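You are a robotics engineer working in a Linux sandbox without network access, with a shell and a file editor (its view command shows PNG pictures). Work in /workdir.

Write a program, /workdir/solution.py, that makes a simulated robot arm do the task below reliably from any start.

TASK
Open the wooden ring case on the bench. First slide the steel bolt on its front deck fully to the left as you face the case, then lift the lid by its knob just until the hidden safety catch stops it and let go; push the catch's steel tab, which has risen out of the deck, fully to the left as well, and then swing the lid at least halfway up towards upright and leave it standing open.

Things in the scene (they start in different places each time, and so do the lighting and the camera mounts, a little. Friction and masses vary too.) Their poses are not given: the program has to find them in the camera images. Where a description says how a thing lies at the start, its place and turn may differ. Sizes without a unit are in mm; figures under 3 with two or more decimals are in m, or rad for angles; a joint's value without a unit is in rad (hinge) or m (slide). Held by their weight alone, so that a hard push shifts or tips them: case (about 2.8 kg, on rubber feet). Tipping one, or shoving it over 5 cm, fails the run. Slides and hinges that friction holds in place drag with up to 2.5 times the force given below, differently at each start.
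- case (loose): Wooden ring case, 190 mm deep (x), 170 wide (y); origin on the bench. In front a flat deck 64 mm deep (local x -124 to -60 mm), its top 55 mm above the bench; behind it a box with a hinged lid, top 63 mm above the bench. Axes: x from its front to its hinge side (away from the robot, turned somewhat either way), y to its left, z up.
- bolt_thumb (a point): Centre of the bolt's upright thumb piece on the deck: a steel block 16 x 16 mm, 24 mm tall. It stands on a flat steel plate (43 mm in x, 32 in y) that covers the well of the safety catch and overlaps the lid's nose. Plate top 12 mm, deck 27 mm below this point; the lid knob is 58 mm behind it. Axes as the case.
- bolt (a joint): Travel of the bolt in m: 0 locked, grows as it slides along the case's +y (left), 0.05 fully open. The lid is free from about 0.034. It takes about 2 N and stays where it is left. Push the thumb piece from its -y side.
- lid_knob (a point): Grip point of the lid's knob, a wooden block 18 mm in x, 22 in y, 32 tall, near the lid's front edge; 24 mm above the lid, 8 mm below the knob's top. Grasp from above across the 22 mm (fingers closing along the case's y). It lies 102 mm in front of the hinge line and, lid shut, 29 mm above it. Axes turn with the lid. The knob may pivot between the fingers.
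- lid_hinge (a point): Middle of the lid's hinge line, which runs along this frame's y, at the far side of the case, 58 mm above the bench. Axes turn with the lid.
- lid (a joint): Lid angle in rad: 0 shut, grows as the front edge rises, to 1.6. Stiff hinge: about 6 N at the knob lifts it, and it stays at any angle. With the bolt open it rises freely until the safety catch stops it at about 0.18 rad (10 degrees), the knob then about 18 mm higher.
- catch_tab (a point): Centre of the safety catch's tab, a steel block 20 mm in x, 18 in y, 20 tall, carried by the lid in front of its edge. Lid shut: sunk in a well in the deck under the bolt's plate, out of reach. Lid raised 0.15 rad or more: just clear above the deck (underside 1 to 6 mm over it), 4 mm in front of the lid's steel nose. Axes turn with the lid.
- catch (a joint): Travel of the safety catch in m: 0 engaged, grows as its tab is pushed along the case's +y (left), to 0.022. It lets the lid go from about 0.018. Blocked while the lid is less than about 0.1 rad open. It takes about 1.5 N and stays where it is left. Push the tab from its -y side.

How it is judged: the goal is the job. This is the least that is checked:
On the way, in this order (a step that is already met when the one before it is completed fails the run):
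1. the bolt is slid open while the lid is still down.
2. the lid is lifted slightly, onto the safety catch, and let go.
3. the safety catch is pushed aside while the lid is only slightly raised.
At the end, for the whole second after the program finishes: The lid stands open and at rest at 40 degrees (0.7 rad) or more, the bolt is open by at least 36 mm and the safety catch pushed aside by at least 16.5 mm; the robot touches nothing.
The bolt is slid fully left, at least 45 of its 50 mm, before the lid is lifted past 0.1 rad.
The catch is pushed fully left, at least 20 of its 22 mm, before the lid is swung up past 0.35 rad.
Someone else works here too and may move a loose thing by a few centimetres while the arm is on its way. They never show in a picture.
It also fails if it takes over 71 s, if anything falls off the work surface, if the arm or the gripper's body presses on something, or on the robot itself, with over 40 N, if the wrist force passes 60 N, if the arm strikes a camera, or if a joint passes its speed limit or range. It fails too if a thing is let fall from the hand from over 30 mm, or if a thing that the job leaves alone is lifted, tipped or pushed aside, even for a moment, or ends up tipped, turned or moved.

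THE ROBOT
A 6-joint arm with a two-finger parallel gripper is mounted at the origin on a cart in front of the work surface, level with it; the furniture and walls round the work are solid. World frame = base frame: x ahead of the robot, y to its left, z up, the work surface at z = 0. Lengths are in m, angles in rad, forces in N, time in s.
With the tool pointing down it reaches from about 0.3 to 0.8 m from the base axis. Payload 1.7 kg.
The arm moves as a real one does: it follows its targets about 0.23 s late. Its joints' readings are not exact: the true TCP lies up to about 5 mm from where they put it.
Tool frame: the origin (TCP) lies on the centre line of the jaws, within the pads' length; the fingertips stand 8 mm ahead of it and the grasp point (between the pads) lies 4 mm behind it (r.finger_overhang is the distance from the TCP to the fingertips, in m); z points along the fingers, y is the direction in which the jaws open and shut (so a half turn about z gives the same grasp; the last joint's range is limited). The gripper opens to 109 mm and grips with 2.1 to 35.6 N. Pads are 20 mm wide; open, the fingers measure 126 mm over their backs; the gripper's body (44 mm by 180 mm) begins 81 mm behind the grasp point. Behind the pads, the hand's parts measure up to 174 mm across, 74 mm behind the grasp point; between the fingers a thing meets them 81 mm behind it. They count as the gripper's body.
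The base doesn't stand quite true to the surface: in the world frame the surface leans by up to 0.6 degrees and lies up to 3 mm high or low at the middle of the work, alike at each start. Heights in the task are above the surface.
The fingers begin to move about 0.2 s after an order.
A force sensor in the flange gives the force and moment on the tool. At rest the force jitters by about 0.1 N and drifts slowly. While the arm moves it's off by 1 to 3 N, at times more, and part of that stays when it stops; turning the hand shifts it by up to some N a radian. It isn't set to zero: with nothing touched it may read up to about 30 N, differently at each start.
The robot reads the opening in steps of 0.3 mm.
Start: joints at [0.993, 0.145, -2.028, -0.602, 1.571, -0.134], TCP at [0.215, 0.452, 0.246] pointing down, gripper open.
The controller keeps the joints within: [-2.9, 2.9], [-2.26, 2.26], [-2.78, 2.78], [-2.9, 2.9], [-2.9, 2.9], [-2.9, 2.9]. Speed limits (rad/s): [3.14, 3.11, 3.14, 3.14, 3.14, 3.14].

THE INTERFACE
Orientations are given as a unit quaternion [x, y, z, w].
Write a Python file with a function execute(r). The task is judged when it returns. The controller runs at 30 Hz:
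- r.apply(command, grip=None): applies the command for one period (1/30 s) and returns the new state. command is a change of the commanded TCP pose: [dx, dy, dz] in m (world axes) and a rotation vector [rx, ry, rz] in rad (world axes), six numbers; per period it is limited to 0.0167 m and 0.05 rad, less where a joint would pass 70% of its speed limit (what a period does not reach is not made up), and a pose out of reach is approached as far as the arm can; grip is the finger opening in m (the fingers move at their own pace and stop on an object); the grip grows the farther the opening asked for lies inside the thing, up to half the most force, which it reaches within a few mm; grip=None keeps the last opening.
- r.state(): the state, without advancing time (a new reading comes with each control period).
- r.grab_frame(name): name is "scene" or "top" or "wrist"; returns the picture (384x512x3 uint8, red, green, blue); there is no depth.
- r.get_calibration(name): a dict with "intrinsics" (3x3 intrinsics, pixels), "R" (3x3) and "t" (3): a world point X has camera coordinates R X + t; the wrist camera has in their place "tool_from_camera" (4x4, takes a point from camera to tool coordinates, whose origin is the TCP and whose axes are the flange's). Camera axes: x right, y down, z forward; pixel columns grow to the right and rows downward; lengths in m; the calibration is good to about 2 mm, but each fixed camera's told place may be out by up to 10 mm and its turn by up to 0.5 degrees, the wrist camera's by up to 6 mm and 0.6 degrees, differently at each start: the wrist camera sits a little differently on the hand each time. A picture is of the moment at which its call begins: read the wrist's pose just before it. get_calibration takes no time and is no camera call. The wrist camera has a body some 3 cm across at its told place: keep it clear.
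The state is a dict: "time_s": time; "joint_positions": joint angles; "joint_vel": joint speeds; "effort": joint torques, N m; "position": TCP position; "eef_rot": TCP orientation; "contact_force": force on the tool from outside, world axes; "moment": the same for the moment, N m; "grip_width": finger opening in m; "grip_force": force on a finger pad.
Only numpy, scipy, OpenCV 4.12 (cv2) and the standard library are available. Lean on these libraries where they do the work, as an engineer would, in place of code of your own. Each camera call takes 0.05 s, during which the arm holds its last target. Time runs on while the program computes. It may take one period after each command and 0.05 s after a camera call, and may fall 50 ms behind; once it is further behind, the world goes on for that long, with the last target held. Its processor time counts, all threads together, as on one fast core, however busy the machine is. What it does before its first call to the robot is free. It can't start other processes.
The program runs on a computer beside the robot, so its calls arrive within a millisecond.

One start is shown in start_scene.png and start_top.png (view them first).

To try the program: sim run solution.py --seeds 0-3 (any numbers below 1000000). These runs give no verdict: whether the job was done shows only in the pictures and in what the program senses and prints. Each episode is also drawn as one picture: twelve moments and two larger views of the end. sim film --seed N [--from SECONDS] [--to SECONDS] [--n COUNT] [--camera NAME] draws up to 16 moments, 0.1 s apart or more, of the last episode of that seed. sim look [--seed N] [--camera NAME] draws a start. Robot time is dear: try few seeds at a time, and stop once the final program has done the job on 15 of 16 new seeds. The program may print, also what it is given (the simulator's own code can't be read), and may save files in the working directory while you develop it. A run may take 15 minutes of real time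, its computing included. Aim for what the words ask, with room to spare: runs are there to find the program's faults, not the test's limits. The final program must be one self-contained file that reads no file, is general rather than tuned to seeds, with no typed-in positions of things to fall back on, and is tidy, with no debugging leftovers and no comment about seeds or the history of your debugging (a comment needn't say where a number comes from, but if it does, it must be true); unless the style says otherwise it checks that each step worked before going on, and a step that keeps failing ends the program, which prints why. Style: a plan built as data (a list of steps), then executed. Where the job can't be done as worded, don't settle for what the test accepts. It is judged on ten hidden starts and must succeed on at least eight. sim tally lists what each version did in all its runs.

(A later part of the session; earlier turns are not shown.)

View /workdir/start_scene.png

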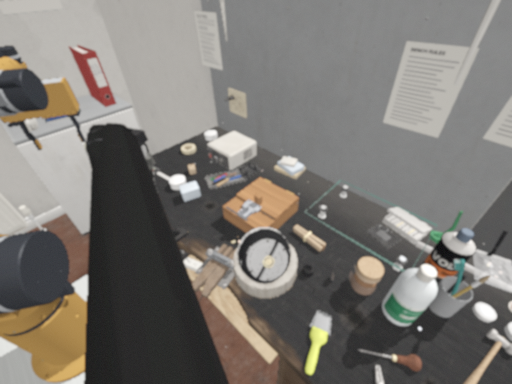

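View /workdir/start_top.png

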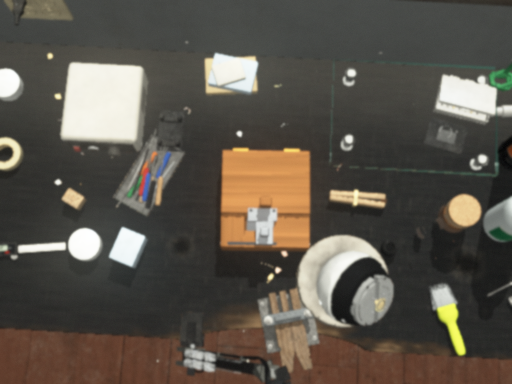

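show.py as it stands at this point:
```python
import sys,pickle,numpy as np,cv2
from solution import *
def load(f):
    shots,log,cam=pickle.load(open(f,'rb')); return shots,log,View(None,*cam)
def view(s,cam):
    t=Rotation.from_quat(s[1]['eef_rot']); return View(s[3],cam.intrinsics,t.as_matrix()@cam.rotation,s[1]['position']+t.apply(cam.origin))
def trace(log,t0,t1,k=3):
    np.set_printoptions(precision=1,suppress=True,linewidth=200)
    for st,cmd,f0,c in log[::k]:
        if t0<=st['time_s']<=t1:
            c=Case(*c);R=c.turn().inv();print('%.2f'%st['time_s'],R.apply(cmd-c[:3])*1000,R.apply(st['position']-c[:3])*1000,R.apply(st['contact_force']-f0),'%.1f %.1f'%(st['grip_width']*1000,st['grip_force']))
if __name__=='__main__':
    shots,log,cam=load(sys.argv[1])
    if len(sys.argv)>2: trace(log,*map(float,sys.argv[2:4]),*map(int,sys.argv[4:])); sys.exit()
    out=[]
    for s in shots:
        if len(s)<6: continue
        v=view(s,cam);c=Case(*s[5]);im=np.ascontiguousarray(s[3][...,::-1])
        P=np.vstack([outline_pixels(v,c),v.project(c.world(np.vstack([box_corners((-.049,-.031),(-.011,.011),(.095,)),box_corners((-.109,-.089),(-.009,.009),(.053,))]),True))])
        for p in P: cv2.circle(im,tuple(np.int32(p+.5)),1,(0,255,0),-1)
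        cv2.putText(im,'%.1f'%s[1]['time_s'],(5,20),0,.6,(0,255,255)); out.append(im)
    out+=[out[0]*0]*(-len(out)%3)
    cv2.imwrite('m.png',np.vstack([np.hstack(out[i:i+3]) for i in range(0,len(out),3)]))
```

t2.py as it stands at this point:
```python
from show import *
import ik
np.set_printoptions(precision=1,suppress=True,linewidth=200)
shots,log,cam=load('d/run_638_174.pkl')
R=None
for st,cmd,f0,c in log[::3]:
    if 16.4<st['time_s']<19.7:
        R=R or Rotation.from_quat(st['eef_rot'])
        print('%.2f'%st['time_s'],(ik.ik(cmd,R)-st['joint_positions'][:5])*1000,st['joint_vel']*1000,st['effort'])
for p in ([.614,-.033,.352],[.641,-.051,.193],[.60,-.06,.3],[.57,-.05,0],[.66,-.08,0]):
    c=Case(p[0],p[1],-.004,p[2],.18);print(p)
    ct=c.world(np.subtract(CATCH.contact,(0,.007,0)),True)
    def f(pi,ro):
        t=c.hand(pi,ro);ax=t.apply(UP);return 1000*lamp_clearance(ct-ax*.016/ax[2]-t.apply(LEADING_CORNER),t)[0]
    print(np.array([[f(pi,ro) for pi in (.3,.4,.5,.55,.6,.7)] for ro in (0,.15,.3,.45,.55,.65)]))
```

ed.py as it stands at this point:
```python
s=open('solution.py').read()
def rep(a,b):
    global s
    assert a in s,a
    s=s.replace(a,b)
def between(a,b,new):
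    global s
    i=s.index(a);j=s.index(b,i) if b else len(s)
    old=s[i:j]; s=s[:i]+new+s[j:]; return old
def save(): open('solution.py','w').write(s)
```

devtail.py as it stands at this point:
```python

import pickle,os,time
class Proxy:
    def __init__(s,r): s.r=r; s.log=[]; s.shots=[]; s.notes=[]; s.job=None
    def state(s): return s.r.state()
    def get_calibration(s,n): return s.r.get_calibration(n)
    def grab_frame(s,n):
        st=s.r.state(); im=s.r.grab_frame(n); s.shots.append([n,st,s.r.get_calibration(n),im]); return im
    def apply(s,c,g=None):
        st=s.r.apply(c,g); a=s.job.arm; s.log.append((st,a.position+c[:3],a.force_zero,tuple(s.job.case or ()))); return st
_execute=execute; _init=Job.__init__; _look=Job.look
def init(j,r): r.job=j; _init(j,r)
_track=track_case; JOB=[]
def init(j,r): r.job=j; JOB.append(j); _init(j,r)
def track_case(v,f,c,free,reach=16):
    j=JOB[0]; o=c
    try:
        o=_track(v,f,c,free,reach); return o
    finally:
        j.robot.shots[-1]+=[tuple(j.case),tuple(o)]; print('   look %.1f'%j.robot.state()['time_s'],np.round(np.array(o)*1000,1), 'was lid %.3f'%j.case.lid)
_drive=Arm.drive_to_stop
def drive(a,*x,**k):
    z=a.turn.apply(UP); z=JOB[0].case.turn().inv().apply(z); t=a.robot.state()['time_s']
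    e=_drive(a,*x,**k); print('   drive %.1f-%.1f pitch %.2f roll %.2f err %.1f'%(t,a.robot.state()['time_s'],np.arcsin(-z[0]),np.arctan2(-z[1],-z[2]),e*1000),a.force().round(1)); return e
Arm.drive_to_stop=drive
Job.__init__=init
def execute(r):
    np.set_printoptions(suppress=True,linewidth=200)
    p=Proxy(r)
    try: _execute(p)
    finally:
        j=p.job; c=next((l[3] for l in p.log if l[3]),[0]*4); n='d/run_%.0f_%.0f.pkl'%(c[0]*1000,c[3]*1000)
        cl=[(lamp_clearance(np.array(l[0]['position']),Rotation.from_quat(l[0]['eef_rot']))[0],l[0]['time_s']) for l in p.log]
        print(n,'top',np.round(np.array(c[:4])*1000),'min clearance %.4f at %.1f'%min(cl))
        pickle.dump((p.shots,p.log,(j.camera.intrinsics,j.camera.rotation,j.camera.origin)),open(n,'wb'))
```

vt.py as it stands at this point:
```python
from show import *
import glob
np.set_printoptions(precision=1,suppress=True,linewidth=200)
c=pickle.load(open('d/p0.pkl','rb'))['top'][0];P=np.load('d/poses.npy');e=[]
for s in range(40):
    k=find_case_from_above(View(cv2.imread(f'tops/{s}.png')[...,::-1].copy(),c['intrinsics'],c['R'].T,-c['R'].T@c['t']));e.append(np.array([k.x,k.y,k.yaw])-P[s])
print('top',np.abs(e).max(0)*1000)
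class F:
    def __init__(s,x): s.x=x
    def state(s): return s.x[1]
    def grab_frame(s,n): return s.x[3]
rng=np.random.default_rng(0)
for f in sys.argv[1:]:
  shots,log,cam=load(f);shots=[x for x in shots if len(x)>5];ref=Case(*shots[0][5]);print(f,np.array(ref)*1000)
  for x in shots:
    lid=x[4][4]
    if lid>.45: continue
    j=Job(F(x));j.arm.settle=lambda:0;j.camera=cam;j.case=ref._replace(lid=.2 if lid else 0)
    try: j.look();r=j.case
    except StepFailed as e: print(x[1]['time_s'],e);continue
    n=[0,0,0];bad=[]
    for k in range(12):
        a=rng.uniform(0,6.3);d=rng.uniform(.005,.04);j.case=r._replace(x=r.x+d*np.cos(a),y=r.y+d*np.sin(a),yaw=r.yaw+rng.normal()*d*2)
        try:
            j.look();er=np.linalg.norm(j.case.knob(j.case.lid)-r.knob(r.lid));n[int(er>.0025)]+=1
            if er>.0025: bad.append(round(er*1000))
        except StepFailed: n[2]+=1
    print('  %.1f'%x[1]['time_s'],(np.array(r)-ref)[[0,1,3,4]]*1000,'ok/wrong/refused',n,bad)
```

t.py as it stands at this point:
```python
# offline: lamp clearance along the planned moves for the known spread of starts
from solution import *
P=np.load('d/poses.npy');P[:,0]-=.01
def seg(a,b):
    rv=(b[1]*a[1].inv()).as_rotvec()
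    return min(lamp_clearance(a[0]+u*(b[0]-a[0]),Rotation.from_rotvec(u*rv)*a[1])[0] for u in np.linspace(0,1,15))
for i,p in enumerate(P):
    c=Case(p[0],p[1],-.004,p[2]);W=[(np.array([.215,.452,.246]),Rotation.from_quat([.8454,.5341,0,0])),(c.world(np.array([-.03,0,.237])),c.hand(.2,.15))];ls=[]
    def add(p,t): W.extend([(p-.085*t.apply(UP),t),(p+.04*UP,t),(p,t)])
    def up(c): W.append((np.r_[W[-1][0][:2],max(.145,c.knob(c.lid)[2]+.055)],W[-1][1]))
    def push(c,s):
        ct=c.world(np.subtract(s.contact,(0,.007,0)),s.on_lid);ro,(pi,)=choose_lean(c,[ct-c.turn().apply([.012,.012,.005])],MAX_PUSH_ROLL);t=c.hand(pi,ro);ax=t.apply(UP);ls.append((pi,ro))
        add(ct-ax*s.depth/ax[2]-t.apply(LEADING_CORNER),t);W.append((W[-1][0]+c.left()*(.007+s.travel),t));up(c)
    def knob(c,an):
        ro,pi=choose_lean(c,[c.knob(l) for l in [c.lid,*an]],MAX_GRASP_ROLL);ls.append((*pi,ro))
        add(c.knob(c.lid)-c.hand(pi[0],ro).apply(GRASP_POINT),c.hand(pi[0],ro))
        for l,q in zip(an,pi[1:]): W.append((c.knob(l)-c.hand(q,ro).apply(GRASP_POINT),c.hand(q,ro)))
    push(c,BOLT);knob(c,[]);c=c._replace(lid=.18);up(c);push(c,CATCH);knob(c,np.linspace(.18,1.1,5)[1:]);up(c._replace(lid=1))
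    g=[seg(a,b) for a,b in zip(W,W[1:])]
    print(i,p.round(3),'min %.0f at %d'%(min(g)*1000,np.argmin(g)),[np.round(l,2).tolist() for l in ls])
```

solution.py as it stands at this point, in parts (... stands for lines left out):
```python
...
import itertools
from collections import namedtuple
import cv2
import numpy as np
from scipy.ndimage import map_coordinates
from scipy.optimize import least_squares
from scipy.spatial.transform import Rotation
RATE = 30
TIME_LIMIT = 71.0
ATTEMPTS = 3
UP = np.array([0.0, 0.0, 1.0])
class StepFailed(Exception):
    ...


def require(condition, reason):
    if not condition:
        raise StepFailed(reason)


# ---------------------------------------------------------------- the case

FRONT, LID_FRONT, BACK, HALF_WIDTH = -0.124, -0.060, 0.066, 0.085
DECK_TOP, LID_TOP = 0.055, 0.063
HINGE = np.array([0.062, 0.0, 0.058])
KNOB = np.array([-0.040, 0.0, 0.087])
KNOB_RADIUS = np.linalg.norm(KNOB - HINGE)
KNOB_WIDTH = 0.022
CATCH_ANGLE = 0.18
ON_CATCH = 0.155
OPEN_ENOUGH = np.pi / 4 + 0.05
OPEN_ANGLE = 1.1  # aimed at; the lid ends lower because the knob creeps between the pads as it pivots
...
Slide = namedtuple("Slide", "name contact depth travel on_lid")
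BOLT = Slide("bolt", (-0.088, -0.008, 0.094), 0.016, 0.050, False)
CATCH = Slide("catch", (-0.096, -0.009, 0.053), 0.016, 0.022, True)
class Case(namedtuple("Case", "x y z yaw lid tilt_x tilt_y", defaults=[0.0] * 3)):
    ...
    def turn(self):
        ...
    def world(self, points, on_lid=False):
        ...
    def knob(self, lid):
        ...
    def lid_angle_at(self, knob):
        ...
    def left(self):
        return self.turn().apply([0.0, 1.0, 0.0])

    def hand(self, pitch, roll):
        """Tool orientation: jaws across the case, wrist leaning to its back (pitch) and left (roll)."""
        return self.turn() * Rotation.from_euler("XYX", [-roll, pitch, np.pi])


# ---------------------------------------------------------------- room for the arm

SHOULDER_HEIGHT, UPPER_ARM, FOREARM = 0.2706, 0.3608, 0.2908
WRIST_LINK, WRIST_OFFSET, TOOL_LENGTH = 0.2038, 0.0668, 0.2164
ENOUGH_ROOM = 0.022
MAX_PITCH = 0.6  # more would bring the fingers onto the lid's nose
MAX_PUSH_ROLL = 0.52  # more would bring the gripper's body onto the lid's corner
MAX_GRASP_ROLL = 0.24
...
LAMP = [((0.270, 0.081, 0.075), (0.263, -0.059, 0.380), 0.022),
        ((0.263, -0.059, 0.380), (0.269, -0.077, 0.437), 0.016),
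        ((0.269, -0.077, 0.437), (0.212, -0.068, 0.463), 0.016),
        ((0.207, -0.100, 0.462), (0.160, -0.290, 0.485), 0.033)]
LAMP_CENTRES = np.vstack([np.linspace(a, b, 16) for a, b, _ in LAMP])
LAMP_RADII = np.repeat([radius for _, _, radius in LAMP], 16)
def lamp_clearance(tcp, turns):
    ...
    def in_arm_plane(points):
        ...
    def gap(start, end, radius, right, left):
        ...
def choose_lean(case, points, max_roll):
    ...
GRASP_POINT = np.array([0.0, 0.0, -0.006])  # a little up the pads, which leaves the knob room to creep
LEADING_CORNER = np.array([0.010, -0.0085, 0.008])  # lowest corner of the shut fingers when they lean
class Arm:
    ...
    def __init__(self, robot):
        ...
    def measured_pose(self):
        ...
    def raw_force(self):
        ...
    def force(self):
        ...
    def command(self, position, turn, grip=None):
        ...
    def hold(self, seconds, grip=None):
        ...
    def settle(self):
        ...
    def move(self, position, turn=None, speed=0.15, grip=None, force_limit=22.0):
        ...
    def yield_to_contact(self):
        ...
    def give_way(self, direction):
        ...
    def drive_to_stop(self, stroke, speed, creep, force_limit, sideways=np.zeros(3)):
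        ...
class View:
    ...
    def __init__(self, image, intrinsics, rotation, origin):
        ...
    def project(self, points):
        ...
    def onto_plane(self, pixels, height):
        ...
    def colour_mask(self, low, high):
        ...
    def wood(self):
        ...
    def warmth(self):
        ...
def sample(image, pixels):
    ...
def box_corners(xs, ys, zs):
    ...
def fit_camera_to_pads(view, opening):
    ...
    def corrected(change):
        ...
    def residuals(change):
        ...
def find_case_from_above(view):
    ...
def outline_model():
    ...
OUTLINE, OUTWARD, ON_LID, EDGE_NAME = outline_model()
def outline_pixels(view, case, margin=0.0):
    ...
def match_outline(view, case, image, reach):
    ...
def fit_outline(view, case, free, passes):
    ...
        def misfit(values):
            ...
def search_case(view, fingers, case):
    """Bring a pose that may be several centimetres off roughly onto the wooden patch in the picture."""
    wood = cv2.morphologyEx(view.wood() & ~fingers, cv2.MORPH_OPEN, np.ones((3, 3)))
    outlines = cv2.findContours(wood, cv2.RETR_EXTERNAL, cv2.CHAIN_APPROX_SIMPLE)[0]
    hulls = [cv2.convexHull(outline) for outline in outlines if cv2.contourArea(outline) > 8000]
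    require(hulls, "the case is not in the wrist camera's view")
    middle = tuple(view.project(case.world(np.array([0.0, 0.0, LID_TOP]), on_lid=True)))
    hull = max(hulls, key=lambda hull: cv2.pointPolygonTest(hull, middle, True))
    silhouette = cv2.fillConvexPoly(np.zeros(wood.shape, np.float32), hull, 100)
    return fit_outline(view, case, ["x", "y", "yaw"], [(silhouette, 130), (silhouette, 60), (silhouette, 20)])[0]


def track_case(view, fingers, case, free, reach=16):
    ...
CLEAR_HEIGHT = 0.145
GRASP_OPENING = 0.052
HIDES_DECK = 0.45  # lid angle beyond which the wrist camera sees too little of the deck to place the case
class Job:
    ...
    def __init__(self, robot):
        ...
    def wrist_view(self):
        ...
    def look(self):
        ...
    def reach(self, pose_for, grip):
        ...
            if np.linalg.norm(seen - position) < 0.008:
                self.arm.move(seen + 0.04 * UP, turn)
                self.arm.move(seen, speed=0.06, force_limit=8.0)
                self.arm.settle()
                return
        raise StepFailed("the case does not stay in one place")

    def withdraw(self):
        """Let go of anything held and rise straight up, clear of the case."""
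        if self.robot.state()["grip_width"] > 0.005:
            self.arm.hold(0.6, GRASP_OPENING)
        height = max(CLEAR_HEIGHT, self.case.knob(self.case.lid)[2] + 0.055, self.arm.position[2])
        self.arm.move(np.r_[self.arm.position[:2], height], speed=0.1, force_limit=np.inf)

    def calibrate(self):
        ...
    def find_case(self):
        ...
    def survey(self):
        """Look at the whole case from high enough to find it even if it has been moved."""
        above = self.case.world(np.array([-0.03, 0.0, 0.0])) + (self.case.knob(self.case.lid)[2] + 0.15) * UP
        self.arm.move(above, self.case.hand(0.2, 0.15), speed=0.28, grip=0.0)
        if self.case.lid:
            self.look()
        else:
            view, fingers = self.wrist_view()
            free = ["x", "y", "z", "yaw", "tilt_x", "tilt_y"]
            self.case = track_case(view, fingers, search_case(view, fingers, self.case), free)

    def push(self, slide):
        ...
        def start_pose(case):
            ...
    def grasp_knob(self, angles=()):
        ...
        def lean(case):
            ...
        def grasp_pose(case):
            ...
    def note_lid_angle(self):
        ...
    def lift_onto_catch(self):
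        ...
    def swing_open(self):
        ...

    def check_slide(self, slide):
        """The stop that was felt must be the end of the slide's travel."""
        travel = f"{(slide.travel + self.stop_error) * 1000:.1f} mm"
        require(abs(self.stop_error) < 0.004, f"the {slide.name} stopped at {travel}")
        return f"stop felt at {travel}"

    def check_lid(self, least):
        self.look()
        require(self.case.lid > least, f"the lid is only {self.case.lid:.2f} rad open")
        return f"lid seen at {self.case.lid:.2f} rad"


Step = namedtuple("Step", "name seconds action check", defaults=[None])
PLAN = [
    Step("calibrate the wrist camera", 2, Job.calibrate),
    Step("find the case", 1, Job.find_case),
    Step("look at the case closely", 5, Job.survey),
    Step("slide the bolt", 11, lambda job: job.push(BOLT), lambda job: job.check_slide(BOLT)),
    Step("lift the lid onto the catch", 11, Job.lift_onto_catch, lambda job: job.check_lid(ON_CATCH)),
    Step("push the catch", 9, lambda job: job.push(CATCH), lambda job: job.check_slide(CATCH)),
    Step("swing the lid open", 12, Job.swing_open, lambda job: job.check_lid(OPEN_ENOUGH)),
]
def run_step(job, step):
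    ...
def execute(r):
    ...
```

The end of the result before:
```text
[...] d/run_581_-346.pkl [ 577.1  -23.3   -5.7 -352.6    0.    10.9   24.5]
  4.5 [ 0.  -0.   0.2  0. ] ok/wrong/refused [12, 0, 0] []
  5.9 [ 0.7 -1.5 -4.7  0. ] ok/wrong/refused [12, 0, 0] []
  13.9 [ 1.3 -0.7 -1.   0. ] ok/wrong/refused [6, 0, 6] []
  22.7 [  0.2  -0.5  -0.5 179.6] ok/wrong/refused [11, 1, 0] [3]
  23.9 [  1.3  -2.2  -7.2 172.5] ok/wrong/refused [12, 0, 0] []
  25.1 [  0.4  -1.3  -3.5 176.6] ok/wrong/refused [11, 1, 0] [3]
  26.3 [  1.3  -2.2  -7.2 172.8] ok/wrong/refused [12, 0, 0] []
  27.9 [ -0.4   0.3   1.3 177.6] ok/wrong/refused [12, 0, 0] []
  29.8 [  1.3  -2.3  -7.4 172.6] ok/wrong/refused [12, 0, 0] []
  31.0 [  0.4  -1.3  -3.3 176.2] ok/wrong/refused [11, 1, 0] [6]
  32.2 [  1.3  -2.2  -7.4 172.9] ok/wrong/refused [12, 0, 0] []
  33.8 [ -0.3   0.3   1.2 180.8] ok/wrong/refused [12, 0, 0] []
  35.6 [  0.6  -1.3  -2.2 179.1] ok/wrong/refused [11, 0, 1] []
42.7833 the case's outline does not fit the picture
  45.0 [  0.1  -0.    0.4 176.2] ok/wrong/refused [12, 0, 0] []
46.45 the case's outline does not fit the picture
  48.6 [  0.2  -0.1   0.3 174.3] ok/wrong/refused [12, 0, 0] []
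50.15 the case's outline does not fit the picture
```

```bash
cd /workdir; cat > t2.py <<'E'
from show import *
out=[]
for f,ts in (('d/run_581_-346.pkl',(42.8,45)),('d/run_643_194.pkl',(30.8,32.9))):
  shots,log,cam=load(f);shots=[x for x in shots if len(x)>5]
  for t in ts:
    x=min(shots,key=lambda x:abs(x[1]['time_s']-t));v=view(x,cam);c=Case(*shots[-2][5])
    P=v.project(c.world(box_corners((-.109,-.089),(.013,.031),(.053,)),True));N=v.project(c.world(box_corners((-.085,),(-.016,.016),(.066,)),True))
    k=5 if t in (45,32.9) else 2;im=cv2.resize(x[3][...,::-1],None,fx=k,fy=k,interpolation=cv2.INTER_CUBIC)
    for p in np.vstack([P,N,outline_pixels(v,c)]): cv2.circle(im,tuple(np.int32((p+.5)*k)),2,(0,255,0),-1)
    out.append(cv2.getRectSubPix(im,(760,600),tuple((P.mean(0)+[20,-20])*k)))
cv2.imwrite('m.png',np.vstack([np.hstack(out[:2]),np.hstack(out[2:])]))
E
python3 t2.py
```

View /workdir/m.png

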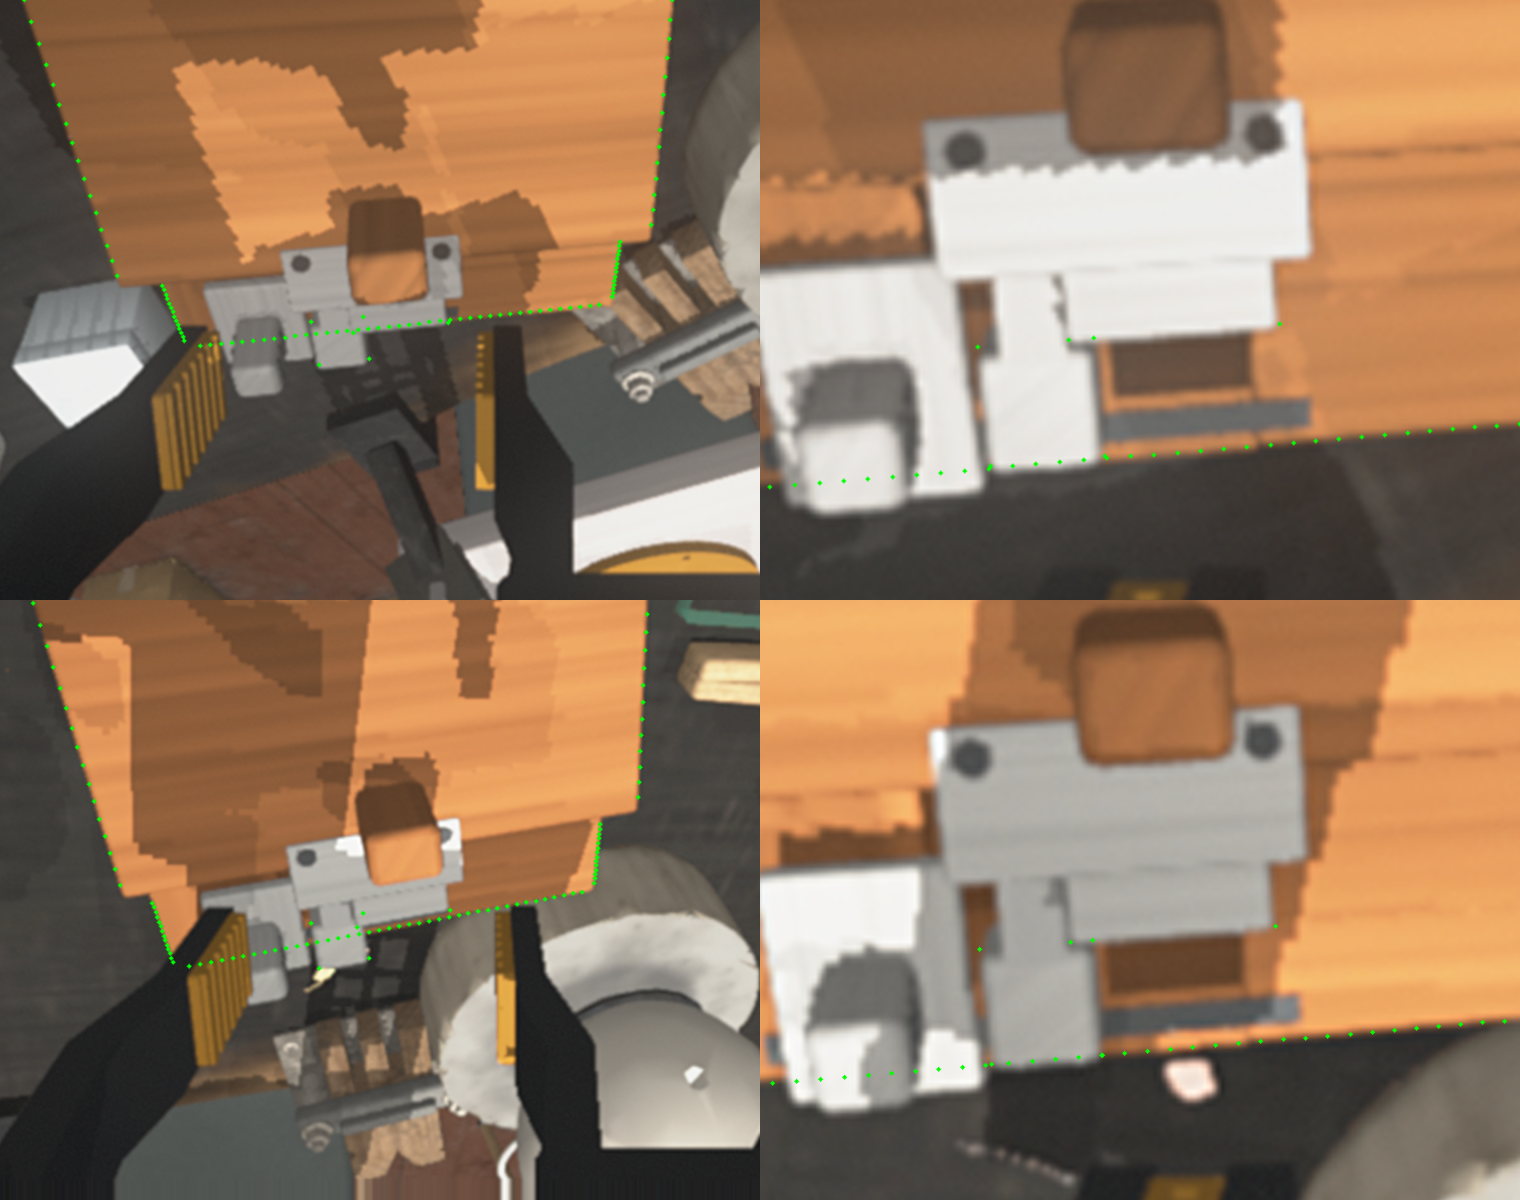

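```bash
cd /workdir; python3 - <<'E'
from ed import *
between("def track_case","# ------------",'''def track_case(view, fingers, case, free, reaches=(8, 5, 3)):
    """Fit a pose whose outline is right to within reaches[0] pixels onto the edges of the wood."""
    warmth = view.warmth()
    warmth[fingers > 0] = np.nan
    case, edges = fit_outline(view, case, free, [(warmth, reach) for reach in reaches])
    require(edges.count("lid side") >= 8 and (edges.count("front") >= 4 or "x" not in free),
            "the case's outline does not fit the picture")
    return case


''')
rep('''    return fit_outline(view, case, ["x", "y", "yaw"], [(silhouette, 130), (silhouette, 60), (silhouette, 20)])[0]
''','''    without_rail = cv2.morphologyEx(view.warmth(), cv2.MORPH_CLOSE, np.ones((11, 11)))
    passes = [(silhouette, 130), (silhouette, 60), (silhouette, 20), (without_rail, 12)]
    return fit_outline(view, case, ["x", "y", "yaw"], passes)[0]
''')
between("    def look(","    def withdraw",'''    def look(self, search=False):
        """Bring the case's pose up to date; with `search` it may have moved by several centimetres."""
        view, fingers = self.wrist_view()
        if self.case.lid > HIDES_DECK:
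            self.case = track_case(view, fingers, self.case, ["lid"], reaches=(40, 12, 5, 3))
            return
        case, free = self.case, ["x", "y", "yaw"] + (["lid"] if self.case.lid else [])
        if search:
            case = search_case(view, fingers, case)
            free += [] if case.lid else ["z", "tilt_x", "tilt_y"]
        self.case = track_case(view, fingers, case, free)

    def look_closely(self):
        """Look from where the hand is; if the case is not found where it was, survey it afresh."""
        try:
            self.look()
        except StepFailed:
            self.survey()

    def reach(self, pose_for, grip):
        """Come down onto pose_for(case), with a last look on the way in case someone has moved it."""
        def viewpoint():
            return self.case.knob(self.case.lid) + self.case.turn().apply([-0.02, 0.0, 0.07])

        self.arm.move(viewpoint(), pose_for(self.case)[1], grip=grip)
        self.look_closely()
        position, turn = pose_for(self.case)
        if np.linalg.norm(viewpoint() - self.arm.position) > 0.01:
            self.arm.move(viewpoint(), turn, grip=grip)
        self.arm.move(position + 0.04 * UP, turn)
        self.arm.move(position, speed=0.06, force_limit=8.0)
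        self.arm.settle()

''')
between('''        if self.case.lid:
            self.look()''',"    def push",'''        self.look(search=True)

''')
rep('''    def check_lid(self, least):
        self.look()''','''    def check_lid(self, least):
        self.look_closely()''')
save()
t=open('devtail.py').read().replace("free,reach=16):","free,**k):").replace("free,reach)","free,**k)")
open('devtail.py','w').write(t)
t=open('vt.py').read().replace("j.look();er=","j.look(search=x[1]['position'][2]>.215);er=").replace("rng.uniform(.005,.04)","rng.uniform(.002,.05)")
open('vt.py','w').write(t)
t=open('plan_check.py').read().replace("def add(p,t): W.extend([(p-.085*t.apply(UP),t)","def add(p,t): W.extend([(c.knob(c.lid)+c.turn().apply([-.02,0,.07]),t)")
open('plan_check.py','w').write(t)
E
python3 vt.py d/run_638_174.pkl d/run_643_194.pkl d/run_581_-346.pkl;  python3 plan_check.py | awk -F'min' '{print $2, $1}' | sort -n | head -4
```

```text
top [ 27.2  40.4 112.4]
d/run_638_174.pkl [644.   11.2  -5.5 176.8   0.   10.   23.7]
  4.6 [ 0.  -0.   0.1  0. ] ok/wrong/refused [12, 0, 0] []
  6.0 [-0.   0.1  4.3  0. ] ok/wrong/refused [1, 0, 11] []
  14.1 [-0.7  0.2  1.4  0. ] ok/wrong/refused [1, 0, 11] []
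  20.9 [ -0.7   0.8   1.8 174.7] ok/wrong/refused [2, 0, 10] []
  22.0 [ -0.3   0.5   4.9 161.5] ok/wrong/refused [0, 0, 12] []
  29.1 [ -1.1   0.9   2.2 174.4] ok/wrong/refused [2, 0, 10] []
d/run_643_194.pkl [642.4 -49.   -5.5 200.9   0.    7.1  13.3]
  4.9 [ 0.  -0.   0.1  0. ] ok/wrong/refused [12, 0, 0] []
  6.3 [-0.1 -0.2  1.4  0. ] ok/wrong/refused [3, 0, 9] []
  14.4 [ 0.5  0.1 -0.5  0. ] ok/wrong/refused [1, 0, 11] []
  22.6 [ -0.2   0.2   3.9 177.3] ok/wrong/refused [1, 0, 11] []
  23.7 [ -0.   -0.4  -0.7 177.8] ok/wrong/refused [0, 0, 12] []
  30.8 [ -0.8  -0.1   0.6 176.8] ok/wrong/refused [1, 0, 11] []
  32.9 [ -0.1  -0.    0.4 176.8] ok/wrong/refused [12, 0, 0] []
  34.2 [ -0.9  -0.1   0.8 177.6] ok/wrong/refused [1, 0, 11] []
  36.4 [ -0.1  -0.    0.5 174.8] ok/wrong/refused [12, 0, 0] []
  37.8 [ -0.9  -0.1   0.7 177.4] ok/wrong/refused [1, 1, 10] [4]
d/run_581_-346.pkl [ 577.1  -23.3   -5.7 -352.6    0.    10.9   24.5]
  4.5 [-0.  -0.   0.1  0. ] ok/wrong/refused [12, 0, 0] []
  5.9 [ 0.7 -1.4 -4.3  0. ] ok/wrong/refused [1, 0, 11] []
13.9333 the case's outline does not fit the picture
  22.7 [  0.1  -0.5   0.2 178.1] ok/wrong/refused [3, 0, 9] []
  23.9 [  1.4  -2.2  -7.2 173.1] ok/wrong/refused [0, 0, 12] []
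  25.1 [  0.3  -1.4  -4.  172.2] ok/wrong/refused [2, 0, 10] []
  26.3 [  1.4  -2.2  -7.2 173.3] ok/wrong/refused [1, 0, 11] []
  27.9 [ -0.4   0.3   1.3 176.5] ok/wrong/refused [12, 0, 0] []
  29.8 [  1.4  -2.2  -7.3 173. ] ok/wrong/refused [1, 0, 11] []
  31.0 [  0.3  -1.4  -4.1 171.3] ok/wrong/refused [1, 1, 10] [4]
  32.2 [  1.4  -2.2  -7.3 173.4] ok/wrong/refused [2, 0, 10] []
  33.8 [ -0.3   0.3   1.2 180. ] ok/wrong/refused [12, 0, 0] []
  35.6 [  0.4  -1.4  -2.3 174. ] ok/wrong/refused [2, 1, 9] [6]
  42.8 [  1.3  -0.5   0.2 177.4] ok/wrong/refused [2, 1, 9] [3]
  45.0 [  0.1  -0.1   0.3 175.7] ok/wrong/refused [12, 0, 0] []
  46.5 [  1.3  -0.5   0.6 176.7] ok/wrong/refused [1, 0, 11] []
  48.6 [  0.1  -0.1   0.3 173.7] ok/wrong/refused [12, 0, 0] []
  50.1 [  1.3  -0.5   0.5 176.2] ok/wrong/refused [0, 0, 12] []
 17 at 12 [[0.6, 0.52], [0.5, 0.12], [0.6, 0.52], [0.45, 0.35, 0.3, 0.3, 0.3, 0.04]] 29 [ 0.614 -0.033  0.352] 
 18 at 12 [[0.6, 0.52], [0.45, 0.24], [0.6, 0.52], [0.4, 0.3, 0.3, 0.3, 0.3, 0.24]] 22 [ 0.641 -0.051  0.193] 
 18 at 8 [[0.5, 0.43], [0.3, 0.24], [0.4, 0.52], [0.3, 0.3, 0.25, 0.2, 0.1, 0.24]] 3 [ 0.65  -0.043 -0.053] 
 19 at 8 [[0.5, 0.52], [0.35, 0.24], [0.55, 0.52], [0.3, 0.3, 0.3, 0.3, 0.3, 0.24]] 1 [ 0.652 -0.043  0.145]
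```

```bash
cd /workdir; cat solution.py devtail.py > dev.py; for s in 29 22 15 3; do sim run dev.py --seeds $s; done
```

```text
seed 29: ran (46.59 s, 0.21 s of it while the program computed)
  peaks (forces smoothed over 0.04 s; joint_speed as a share of its limit): {'wrist_N': 16.52, 'joint_speed': 0.21}
  printed:
    done: calibrate the wrist camera
    done: find the case
       look 4.7 [614.9 -31.1  -5.3 363.4   0.   16.4  11.6] was lid 0.000
    done: look at the case closely
       look 6.2 [614.9 -31.1  -5.3 363.4   0.   16.4  11.6] was lid 0.000
       look 7.6 [614.8 -31.2  -5.4 363.6   0.   15.8   9.6] was lid 0.000
       drive 10.4-14.0 pitch 0.60 roll 0.52 err 0.6 [  1.5 -10.4  -3. ]
    done: slide the bolt (stop felt at 50.6 mm)
       look 16.5 [614.5 -31.6  -5.4 361.4   0.   15.8   9.6] was lid 0.000
       drive 18.9-22.5 pitch 0.50 roll 0.12 err 1.1 [ -4.4  -2.1 -15.8]
       look 24.5 [614.2 -31.5  -5.4 362.4 181.6  15.8   9.6] was lid 0.194
    done: lift the lid onto the catch (lid seen at 0.18 rad)
       look 25.7 [614.2 -31.5  -5.4 362.4 181.6  15.8   9.6] was lid 0.182
       look 27.2 [614.8 -31.1  -5.4 362.7 183.5  15.8   9.6] was lid 0.182
       drive 30.2-32.4 pitch 0.60 roll 0.52 err 0.0 [ 4.1 -8.5 -2.8]
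    done: push the catch (stop felt at 22.0 mm)
       look 35.3 [614.5 -31.3  -5.4 359.9 181.5  15.8   9.6] was lid 0.183
       look 45.1 [ 614.5  -31.3   -5.4  359.9 1039.6   15.8    9.6] was lid 1.089
    done: swing the lid open (lid seen at 1.04 rad)
    d/run_613_364.pkl top [613. -31.   0. 364.] min clearance 0.0169 at 30.5
seed 29 drawn, picture: /workdir/pics/film_10_29.png
1 run
seed 22: ran (41.22 s, 0.17 s of it while the program computed)
  peaks (forces smoothed over 0.04 s; joint_speed as a share of its limit): {'wrist_N': 15.33, 'joint_speed': 0.28}
  printed:
    done: calibrate the wrist camera
    done: find the case
       look 4.9 [642.4 -49.1  -5.5 201.    0.    6.4  13.1] was lid 0.000
    done: look at the case closely
       look 6.4 [642.2 -49.1  -5.5 203.8   0.    6.4  13.1] was lid 0.000
       drive 8.3-11.7 pitch 0.60 roll 0.52 err -0.6 [ 3.  -8.3 -2.1]
    done: slide the bolt (stop felt at 49.4 mm)
       look 14.2 [641.9 -49.   -5.5 203.6   0.    6.4  13.1] was lid 0.000
       drive 16.5-20.1 pitch 0.40 roll 0.24 err 0.5 [ -4.1  -0.3 -16.5]
       look 22.1 [642.3 -48.9  -5.5 203.9 176.6   6.4  13.1] was lid 0.188
    done: lift the lid onto the catch (lid seen at 0.18 rad)
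       look 23.2 [642.4 -49.1  -5.5 204.1 177.6   6.4  13.1] was lid 0.177
       drive 25.4-27.3 pitch 0.60 roll 0.52 err -1.3 [ 1.4 -8.8 -4.1]
    done: push the catch (stop felt at 20.7 mm)
       look 30.1 [642.3 -48.9  -5.5 203.8 174.4   6.4  13.1] was lid 0.178
       look 39.8 [ 642.3  -48.9   -5.5  203.8 1031.2    6.4   13.1] was lid 1.118
    done: swing the lid open (lid seen at 1.03 rad)
    d/run_643_196.pkl top [643. -55.   0. 196.] min clearance 0.0182 at 16.1
seed 22 drawn, picture: /workdir/pics/film_11_22.png
1 run
seed 15: ran (41.48 s, 0.2 s of it while the program computed)
  peaks (forces smoothed over 0.04 s; joint_speed as a share of its limit): {'wrist_N': 22.28, 'joint_speed': 0.2}
  printed:
    done: calibrate the wrist camera
    done: find the case
       look 4.5 [ 577.   -23.3   -5.8 -352.5    0.    11.5   24.8] was lid 0.000
    done: look at the case closely
       look 5.9 [ 577.8  -24.7   -5.8 -356.7    0.    11.5   24.8] was lid 0.000
       drive 7.8-11.2 pitch 0.50 roll 0.43 err -0.5 [-5.7 -9.6  0.4]
    done: slide the bolt (stop felt at 49.5 mm)
       look 13.6 [ 577.2  -23.9   -5.8 -351.2    0.    11.5   24.8] was lid 0.000
       drive 15.9-20.4 pitch 0.50 roll 0.24 err 0.9 [ -1.9   0.5 -22.6]
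       look 22.4 [ 577.2  -24.2   -5.8 -351.6  178.6   11.5   24.8] was lid 0.212
    done: lift the lid onto the catch (lid seen at 0.18 rad)
       look 23.5 [ 578.5  -25.2   -5.8 -356.2  173.1   11.5   24.8] was lid 0.179
       drive 25.6-27.4 pitch 0.30 roll 0.52 err -2.4 [-3.3 -8.4  0.3]
    done: push the catch (stop felt at 19.6 mm)
       look 30.3 [ 577.1  -24.    -5.8 -348.4  178.9   11.5   24.8] was lid 0.173
       look 40.0 [ 577.1  -24.    -5.8 -348.4 1020.3   11.5   24.8] was lid 1.104
    done: swing the lid open (lid seen at 1.02 rad)
    d/run_582_-347.pkl top [ 582.  -22.    0. -347.] min clearance 0.0190 at 33.6
seed 15 drawn, picture: /workdir/pics/film_12_15.png
1 run
seed 3: ran (43.28 s, 0.24 s of it while the program computed)
  peaks (forces smoothed over 0.04 s; joint_speed as a share of its limit): {'wrist_N': 23.98, 'joint_speed': 0.37}; upsets: ['case was moved 25 mm at 3.5 s']
  printed:
    done: calibrate the wrist camera
    done: find the case
       look 4.9 [647.5 -17.9  -5.9 -48.8   0.   22.7  15. ] was lid 0.000
    done: look at the case closely
       look 6.4 [647.5 -17.9  -5.9 -48.8   0.   22.7  15. ] was lid 0.000
       look 7.6 [637.7 -18.3  -5.4 -49.8   0.    8.   17.2] was lid 0.000
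       drive 10.3-13.8 pitch 0.55 roll 0.26 err -0.4 [-3.6 -7.   0.3]
    done: slide the bolt (stop felt at 49.6 mm)
       look 16.2 [637.6 -18.8  -5.4 -49.    0.    8.   17.2] was lid 0.000
       drive 18.6-23.3 pitch 0.35 roll 0.16 err 0.9 [ -2.8   0.9 -21.6]
       look 25.3 [637.1 -19.1  -5.4 -52.1 181.    8.   17.2] was lid 0.205
    done: lift the lid onto the catch (lid seen at 0.18 rad)
       look 26.4 [637.8 -19.4  -5.4 -50.3 180.1   8.   17.2] was lid 0.181
       drive 28.6-30.4 pitch 0.55 roll 0.35 err -1.2 [-0.9 -8.6 -2.3]
    done: push the catch (stop felt at 20.8 mm)
       look 33.3 [637.4 -19.2  -5.4 -51.6 176.7   8.   17.2] was lid 0.180
       look 41.8 [637.4 -19.2  -5.4 -51.6 906.4   8.   17.2] was lid 0.993
    done: swing the lid open (lid seen at 0.91 rad)
    d/run_655_-43.pkl top [655. -50.   0. -43.] min clearance 0.0209 at 36.0
seed 3 drawn, picture: /workdir/pics/film_13_3.png
1 run
```

```bash
cd /workdir; python3 show.py d/run_613_364.pkl; cp m.png m1.png; f=d/run_655_-43.pkl; python3 show.py $f;  python3 show.py $f 18.6 23.8 4; echo; python3 show.py $f 35.6 41 5; python3 -c "
import cv2,numpy as np
a=cv2.imread('m1.png');b=cv2.imread('m.png');cv2.imwrite('m.png',np.vstack([a[:768],b[:384],b[768:]]))"
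```

View /workdir/m.png

```text
18.65 [-40.2  -1.7  82.9] [-40.5  -1.   81.9] [ 1.8  4.1 -0.3] 24.3 17.4
18.78 [-39.7  -1.7  84.1] [-40.5  -1.   81.9] [ 1.8  4.1 -0.5] 24.3 17.4
18.92 [-39.2  -1.6  85.3] [-40.5  -1.   81.9] [ 1.5  4.1 -0. ] 24.3 17.4
19.05 [-38.7  -1.5  86.6] [-40.5  -1.   81.9] [ 1.5  4.2 -0.4] 24.3 17.4
19.18 [-38.2  -1.4  87.8] [-40.6  -1.   82. ] [ 3.1  3.3 -5.6] 24.3 17.2
19.32 [-37.7  -1.4  89. ] [-40.7  -1.   82.2] [  6.2   2.3 -11.9] 24.3 16.9
19.45 [-37.2  -1.4  90.3] [-40.6  -1.   82.7] [  5.7   2.2 -12.6] 24.3 16.9
19.58 [-36.7  -1.4  91.5] [-40.5  -1.   83.2] [  5.8   2.3 -13.6] 24.3 16.9
19.72 [-36.2  -1.4  92.7] [-40.3  -1.   83.7] [  5.8   2.8 -13.8] 24.3 16.9
19.85 [-35.7  -1.4  94. ] [-40.2  -1.   84.2] [  5.7   2.7 -14.4] 24.3 16.8
19.98 [-35.2  -1.3  95.2] [-40.2  -1.1  84.7] [  4.6   3.  -14.2] 24.3 16.8
20.12 [-34.7  -1.3  96.4] [-40.   -1.1  85.2] [  4.1   2.3 -15.5] 24.3 16.8
20.25 [-34.2  -1.3  97.7] [-39.9  -1.1  85.7] [  3.2   2.  -15.6] 24.3 16.8
20.38 [-34.   -1.3  98.3] [-39.7  -1.2  87.3] [  0.7   1.5 -16.8] 24.3 16.7
20.52 [-33.8  -1.3  98.6] [-38.2  -1.2  91.9] [ -6.5   3.4 -13. ] 24.3 16.9
20.65 [-33.7  -1.3  99. ] [-37.2  -1.3  94.3] [ -6.3   3.6 -12.6] 24.3 17.0
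20.78 [-33.5  -1.2  99.4] [-37.1  -1.3  94.6] [ -6.    3.3 -13.1] 24.3 17.0
20.92 [-33.4  -1.1  99.8] [-37.1  -1.3  94.8] [ -6.3   3.9 -12.7] 24.3 17.0
21.05 [-33.2  -1.1 100.1] [-37.   -1.3  95. ] [ -6.    3.7 -13.2] 24.3 16.9
21.18 [-33.1  -1.  100.5] [-36.9  -1.3  95.2] [ -6.2   4.  -13.5] 24.3 16.9
21.32 [-32.9  -0.9 100.9] [-36.6  -1.3  95.9] [ -6.4   4.  -12.4] 24.3 17.0
21.45 [-32.8  -0.9 101.2] [-36.3  -1.3  96.4] [ -6.2   3.8 -11.9] 24.3 17.1
21.58 [-32.6  -0.8 101.6] [-36.2  -1.3  96.8] [ -5.8   4.  -12.5] 24.3 17.0
21.72 [-32.5  -0.7 102. ] [-36.1  -1.3  97.1] [ -5.9   3.9 -12.1] 24.3 17.0
21.85 [-32.3  -0.6 102.3] [-36.   -1.3  97.4] [ -5.3   4.4 -12.7] 24.3 17.0
21.98 [-32.2  -0.5 102.7] [-35.7  -1.3  97.9] [ -6.    4.2 -12.5] 24.3 17.1
22.12 [-32.   -0.4 103.1] [-35.6  -1.3  98.3] [ -5.9   4.1 -12.9] 24.3 17.0
22.25 [-31.9  -0.4 103.5] [-35.5  -1.3  98.6] [ -5.6   4.7 -13.5] 24.3 17.0
22.38 [-31.7  -0.2 103.8] [-35.2  -1.3  99.1] [ -6.2   4.9 -12.4] 24.3 17.1
22.52 [-31.6  -0.1 104.2] [-35.1  -1.3  99.4] [ -5.7   4.7 -12.6] 24.3 17.0
22.65 [-31.4  -0.  104.6] [-34.8  -1.3  99.8] [ -6.4   2.7 -11.4] 24.3 17.1
22.78 [-31.3  -0.  104.9] [-34.6  -1.3 100.2] [ -5.2   3.2 -12.8] 24.3 17.1
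22.92 [-31.2   0.  105.3] [-34.5  -1.3 100.5] [ -5.4   3.6 -12.7] 24.3 17.0
23.05 [-31.    0.1 105.7] [-34.4  -1.3 100.8] [ -4.1   3.  -14.6] 24.3 17.0
23.18 [-30.9   0.2 106.1] [-34.4  -1.2 100.9] [ -2.9   3.3 -16.5] 24.3 16.9
23.32 [-34.3  -1.2 101. ] [-34.2  -1.2 101.3] [ -2.    0.1 -21.6] 24.3 16.8
23.45 [-34.3  -1.2 101. ] [-34.1  -1.2 101.5] [ -1.4   0.2 -24.4] 24.3 16.7
23.58 [-34.3  -1.2 101. ] [-29.3  -2.3 106.3] [-0.3 -1.1 -0.7] 34.0 0.0
23.72 [-34.3  -1.2 101. ] [-30.2  -2.2 106.5] [-0.4  0.  -0.6] 50.1 0.0

35.70 [-33.1  -1.6  99.8] [-33.2  -1.   99.3] [-0.6  1.6  0.9] 23.7 17.6
35.87 [-33.2  -1.5  99.5] [-33.2  -1.   99.3] [-0.3  1.7  1.2] 23.7 17.6
36.03 [-32.8  -1.5 100.3] [-33.2  -1.1  99.2] [-1.4  2.7  4.6] 23.7 17.7
36.20 [-32.2  -1.5 101.5] [-33.2  -1.1  99.2] [-1.1  5.   4.1] 23.7 17.7
36.37 [-31.2  -1.3 103.2] [-33.2  -1.1  99.3] [-1.4  5.4  0.5] 23.7 17.6
36.53 [-30.   -1.2 105.3] [-33.3  -1.1  99.4] [ 1.7  4.8 -7.3] 23.7 17.4
36.70 [-28.5  -1.1 107.8] [-33.2  -1.1  99.7] [  3.3   4.9 -13. ] 23.7 17.2
36.87 [-26.7  -1.  110.5] [-32.6  -1.1 101.1] [  2.3   4.8 -15.3] 23.7 17.2
37.03 [-24.6  -0.9 113.5] [-31.8  -1.3 103. ] [  0.2   4.1 -16.2] 23.7 17.1
37.20 [-22.2  -0.8 116.7] [-29.4  -1.6 106.4] [ -4.7   4.4 -13.3] 23.7 17.2
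37.37 [-19.6  -0.7 119.9] [-27.1  -1.7 109.7] [ -7.6   3.4 -10.7] 23.7 17.4
37.53 [-16.6  -0.7 123.3] [-24.2  -1.8 113.6] [ -7.1   5.  -11.6] 23.7 17.5
37.70 [-13.4  -0.5 126.6] [-20.7  -1.8 118. ] [ -5.1   4.1 -13.9] 23.7 17.4
37.87 [ -9.9  -0.5 129.9] [-17.3  -1.8 122.1] [ -6.5   4.5 -12.1] 23.7 17.5
38.03 [ -6.2  -0.4 133.1] [-14.2  -1.8 125.3] [-9.1  3.7 -9.3] 23.7 17.5
38.20 [ -2.4  -0.3 136.1] [-10.5  -1.9 128.6] [-9.7  2.2 -8.5] 23.7 17.5
38.37 [  1.7  -0.3 138.9] [ -6.6  -2.  131.8] [-8.8  2.7 -9.6] 23.4 17.6
38.53 [  5.9  -0.3 141.6] [ -2.6  -2.1 134.7] [-9.8  1.7 -8.1] 23.4 17.5
38.70 [ 10.1  -0.3 144. ] [  1.3  -2.1 137.4] [-9.1  2.6 -7.3] 23.4 17.6
38.87 [ 14.3  -0.3 146.1] [  4.8  -2.1 139.7] [-12.4   2.1  -5.8] 23.4 17.5
39.03 [ 18.4  -0.3 148. ] [  8.4  -2.2 141.8] [-11.5   2.6  -4.5] 23.4 17.6
39.20 [ 22.4  -0.3 149.7] [ 11.9  -2.2 143.6] [-14.    2.2  -1.3] 23.4 17.5
39.37 [ 26.3  -0.3 151. ] [ 17.8  -2.2 146.7] [-10.5   3.9  -8.2] 23.4 17.6
39.53 [ 30.   -0.2 152.2] [ 23.5  -2.2 148.7] [-17.9   3.5   7.7] 23.4 17.7
39.70 [ 33.3  -0.2 153.1] [ 28.   -2.3 150.1] [-19.    3.5  11.6] 23.1 17.7
39.87 [ 29.5  -2.3 150.6] [ 31.6  -2.3 151.2] [-17.6   3.9   9.2] 23.1 17.6
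40.03 [ 29.5  -2.3 150.6] [ 31.8  -2.3 151.4] [-7.3  3.4  8. ] 23.1 17.7
40.20 [ 29.5  -2.3 150.6] [ 30.6  -2.6 149.6] [-0.9 -0.2  0.2] 42.8 0.0
40.37 [ 29.5  -2.3 150.6] [ 29.8  -2.3 149.7] [-1.  -0.1 -0.2] 51.9 0.0
40.53 [ 29.5  -2.3 152.6] [ 29.6  -2.1 150.1] [-0.3 -0.5  0.1] 51.9 0.0
40.70 [ 29.5  -2.3 163.1] [ 29.8  -2.  151.7] [-1.8 -0.1 -0.1] 51.9 0.0
40.87 [ 29.5  -2.3 178.8] [ 28.1  -2.3 158.1] [-0.9  0.7  0.1] 51.9 0.0
```

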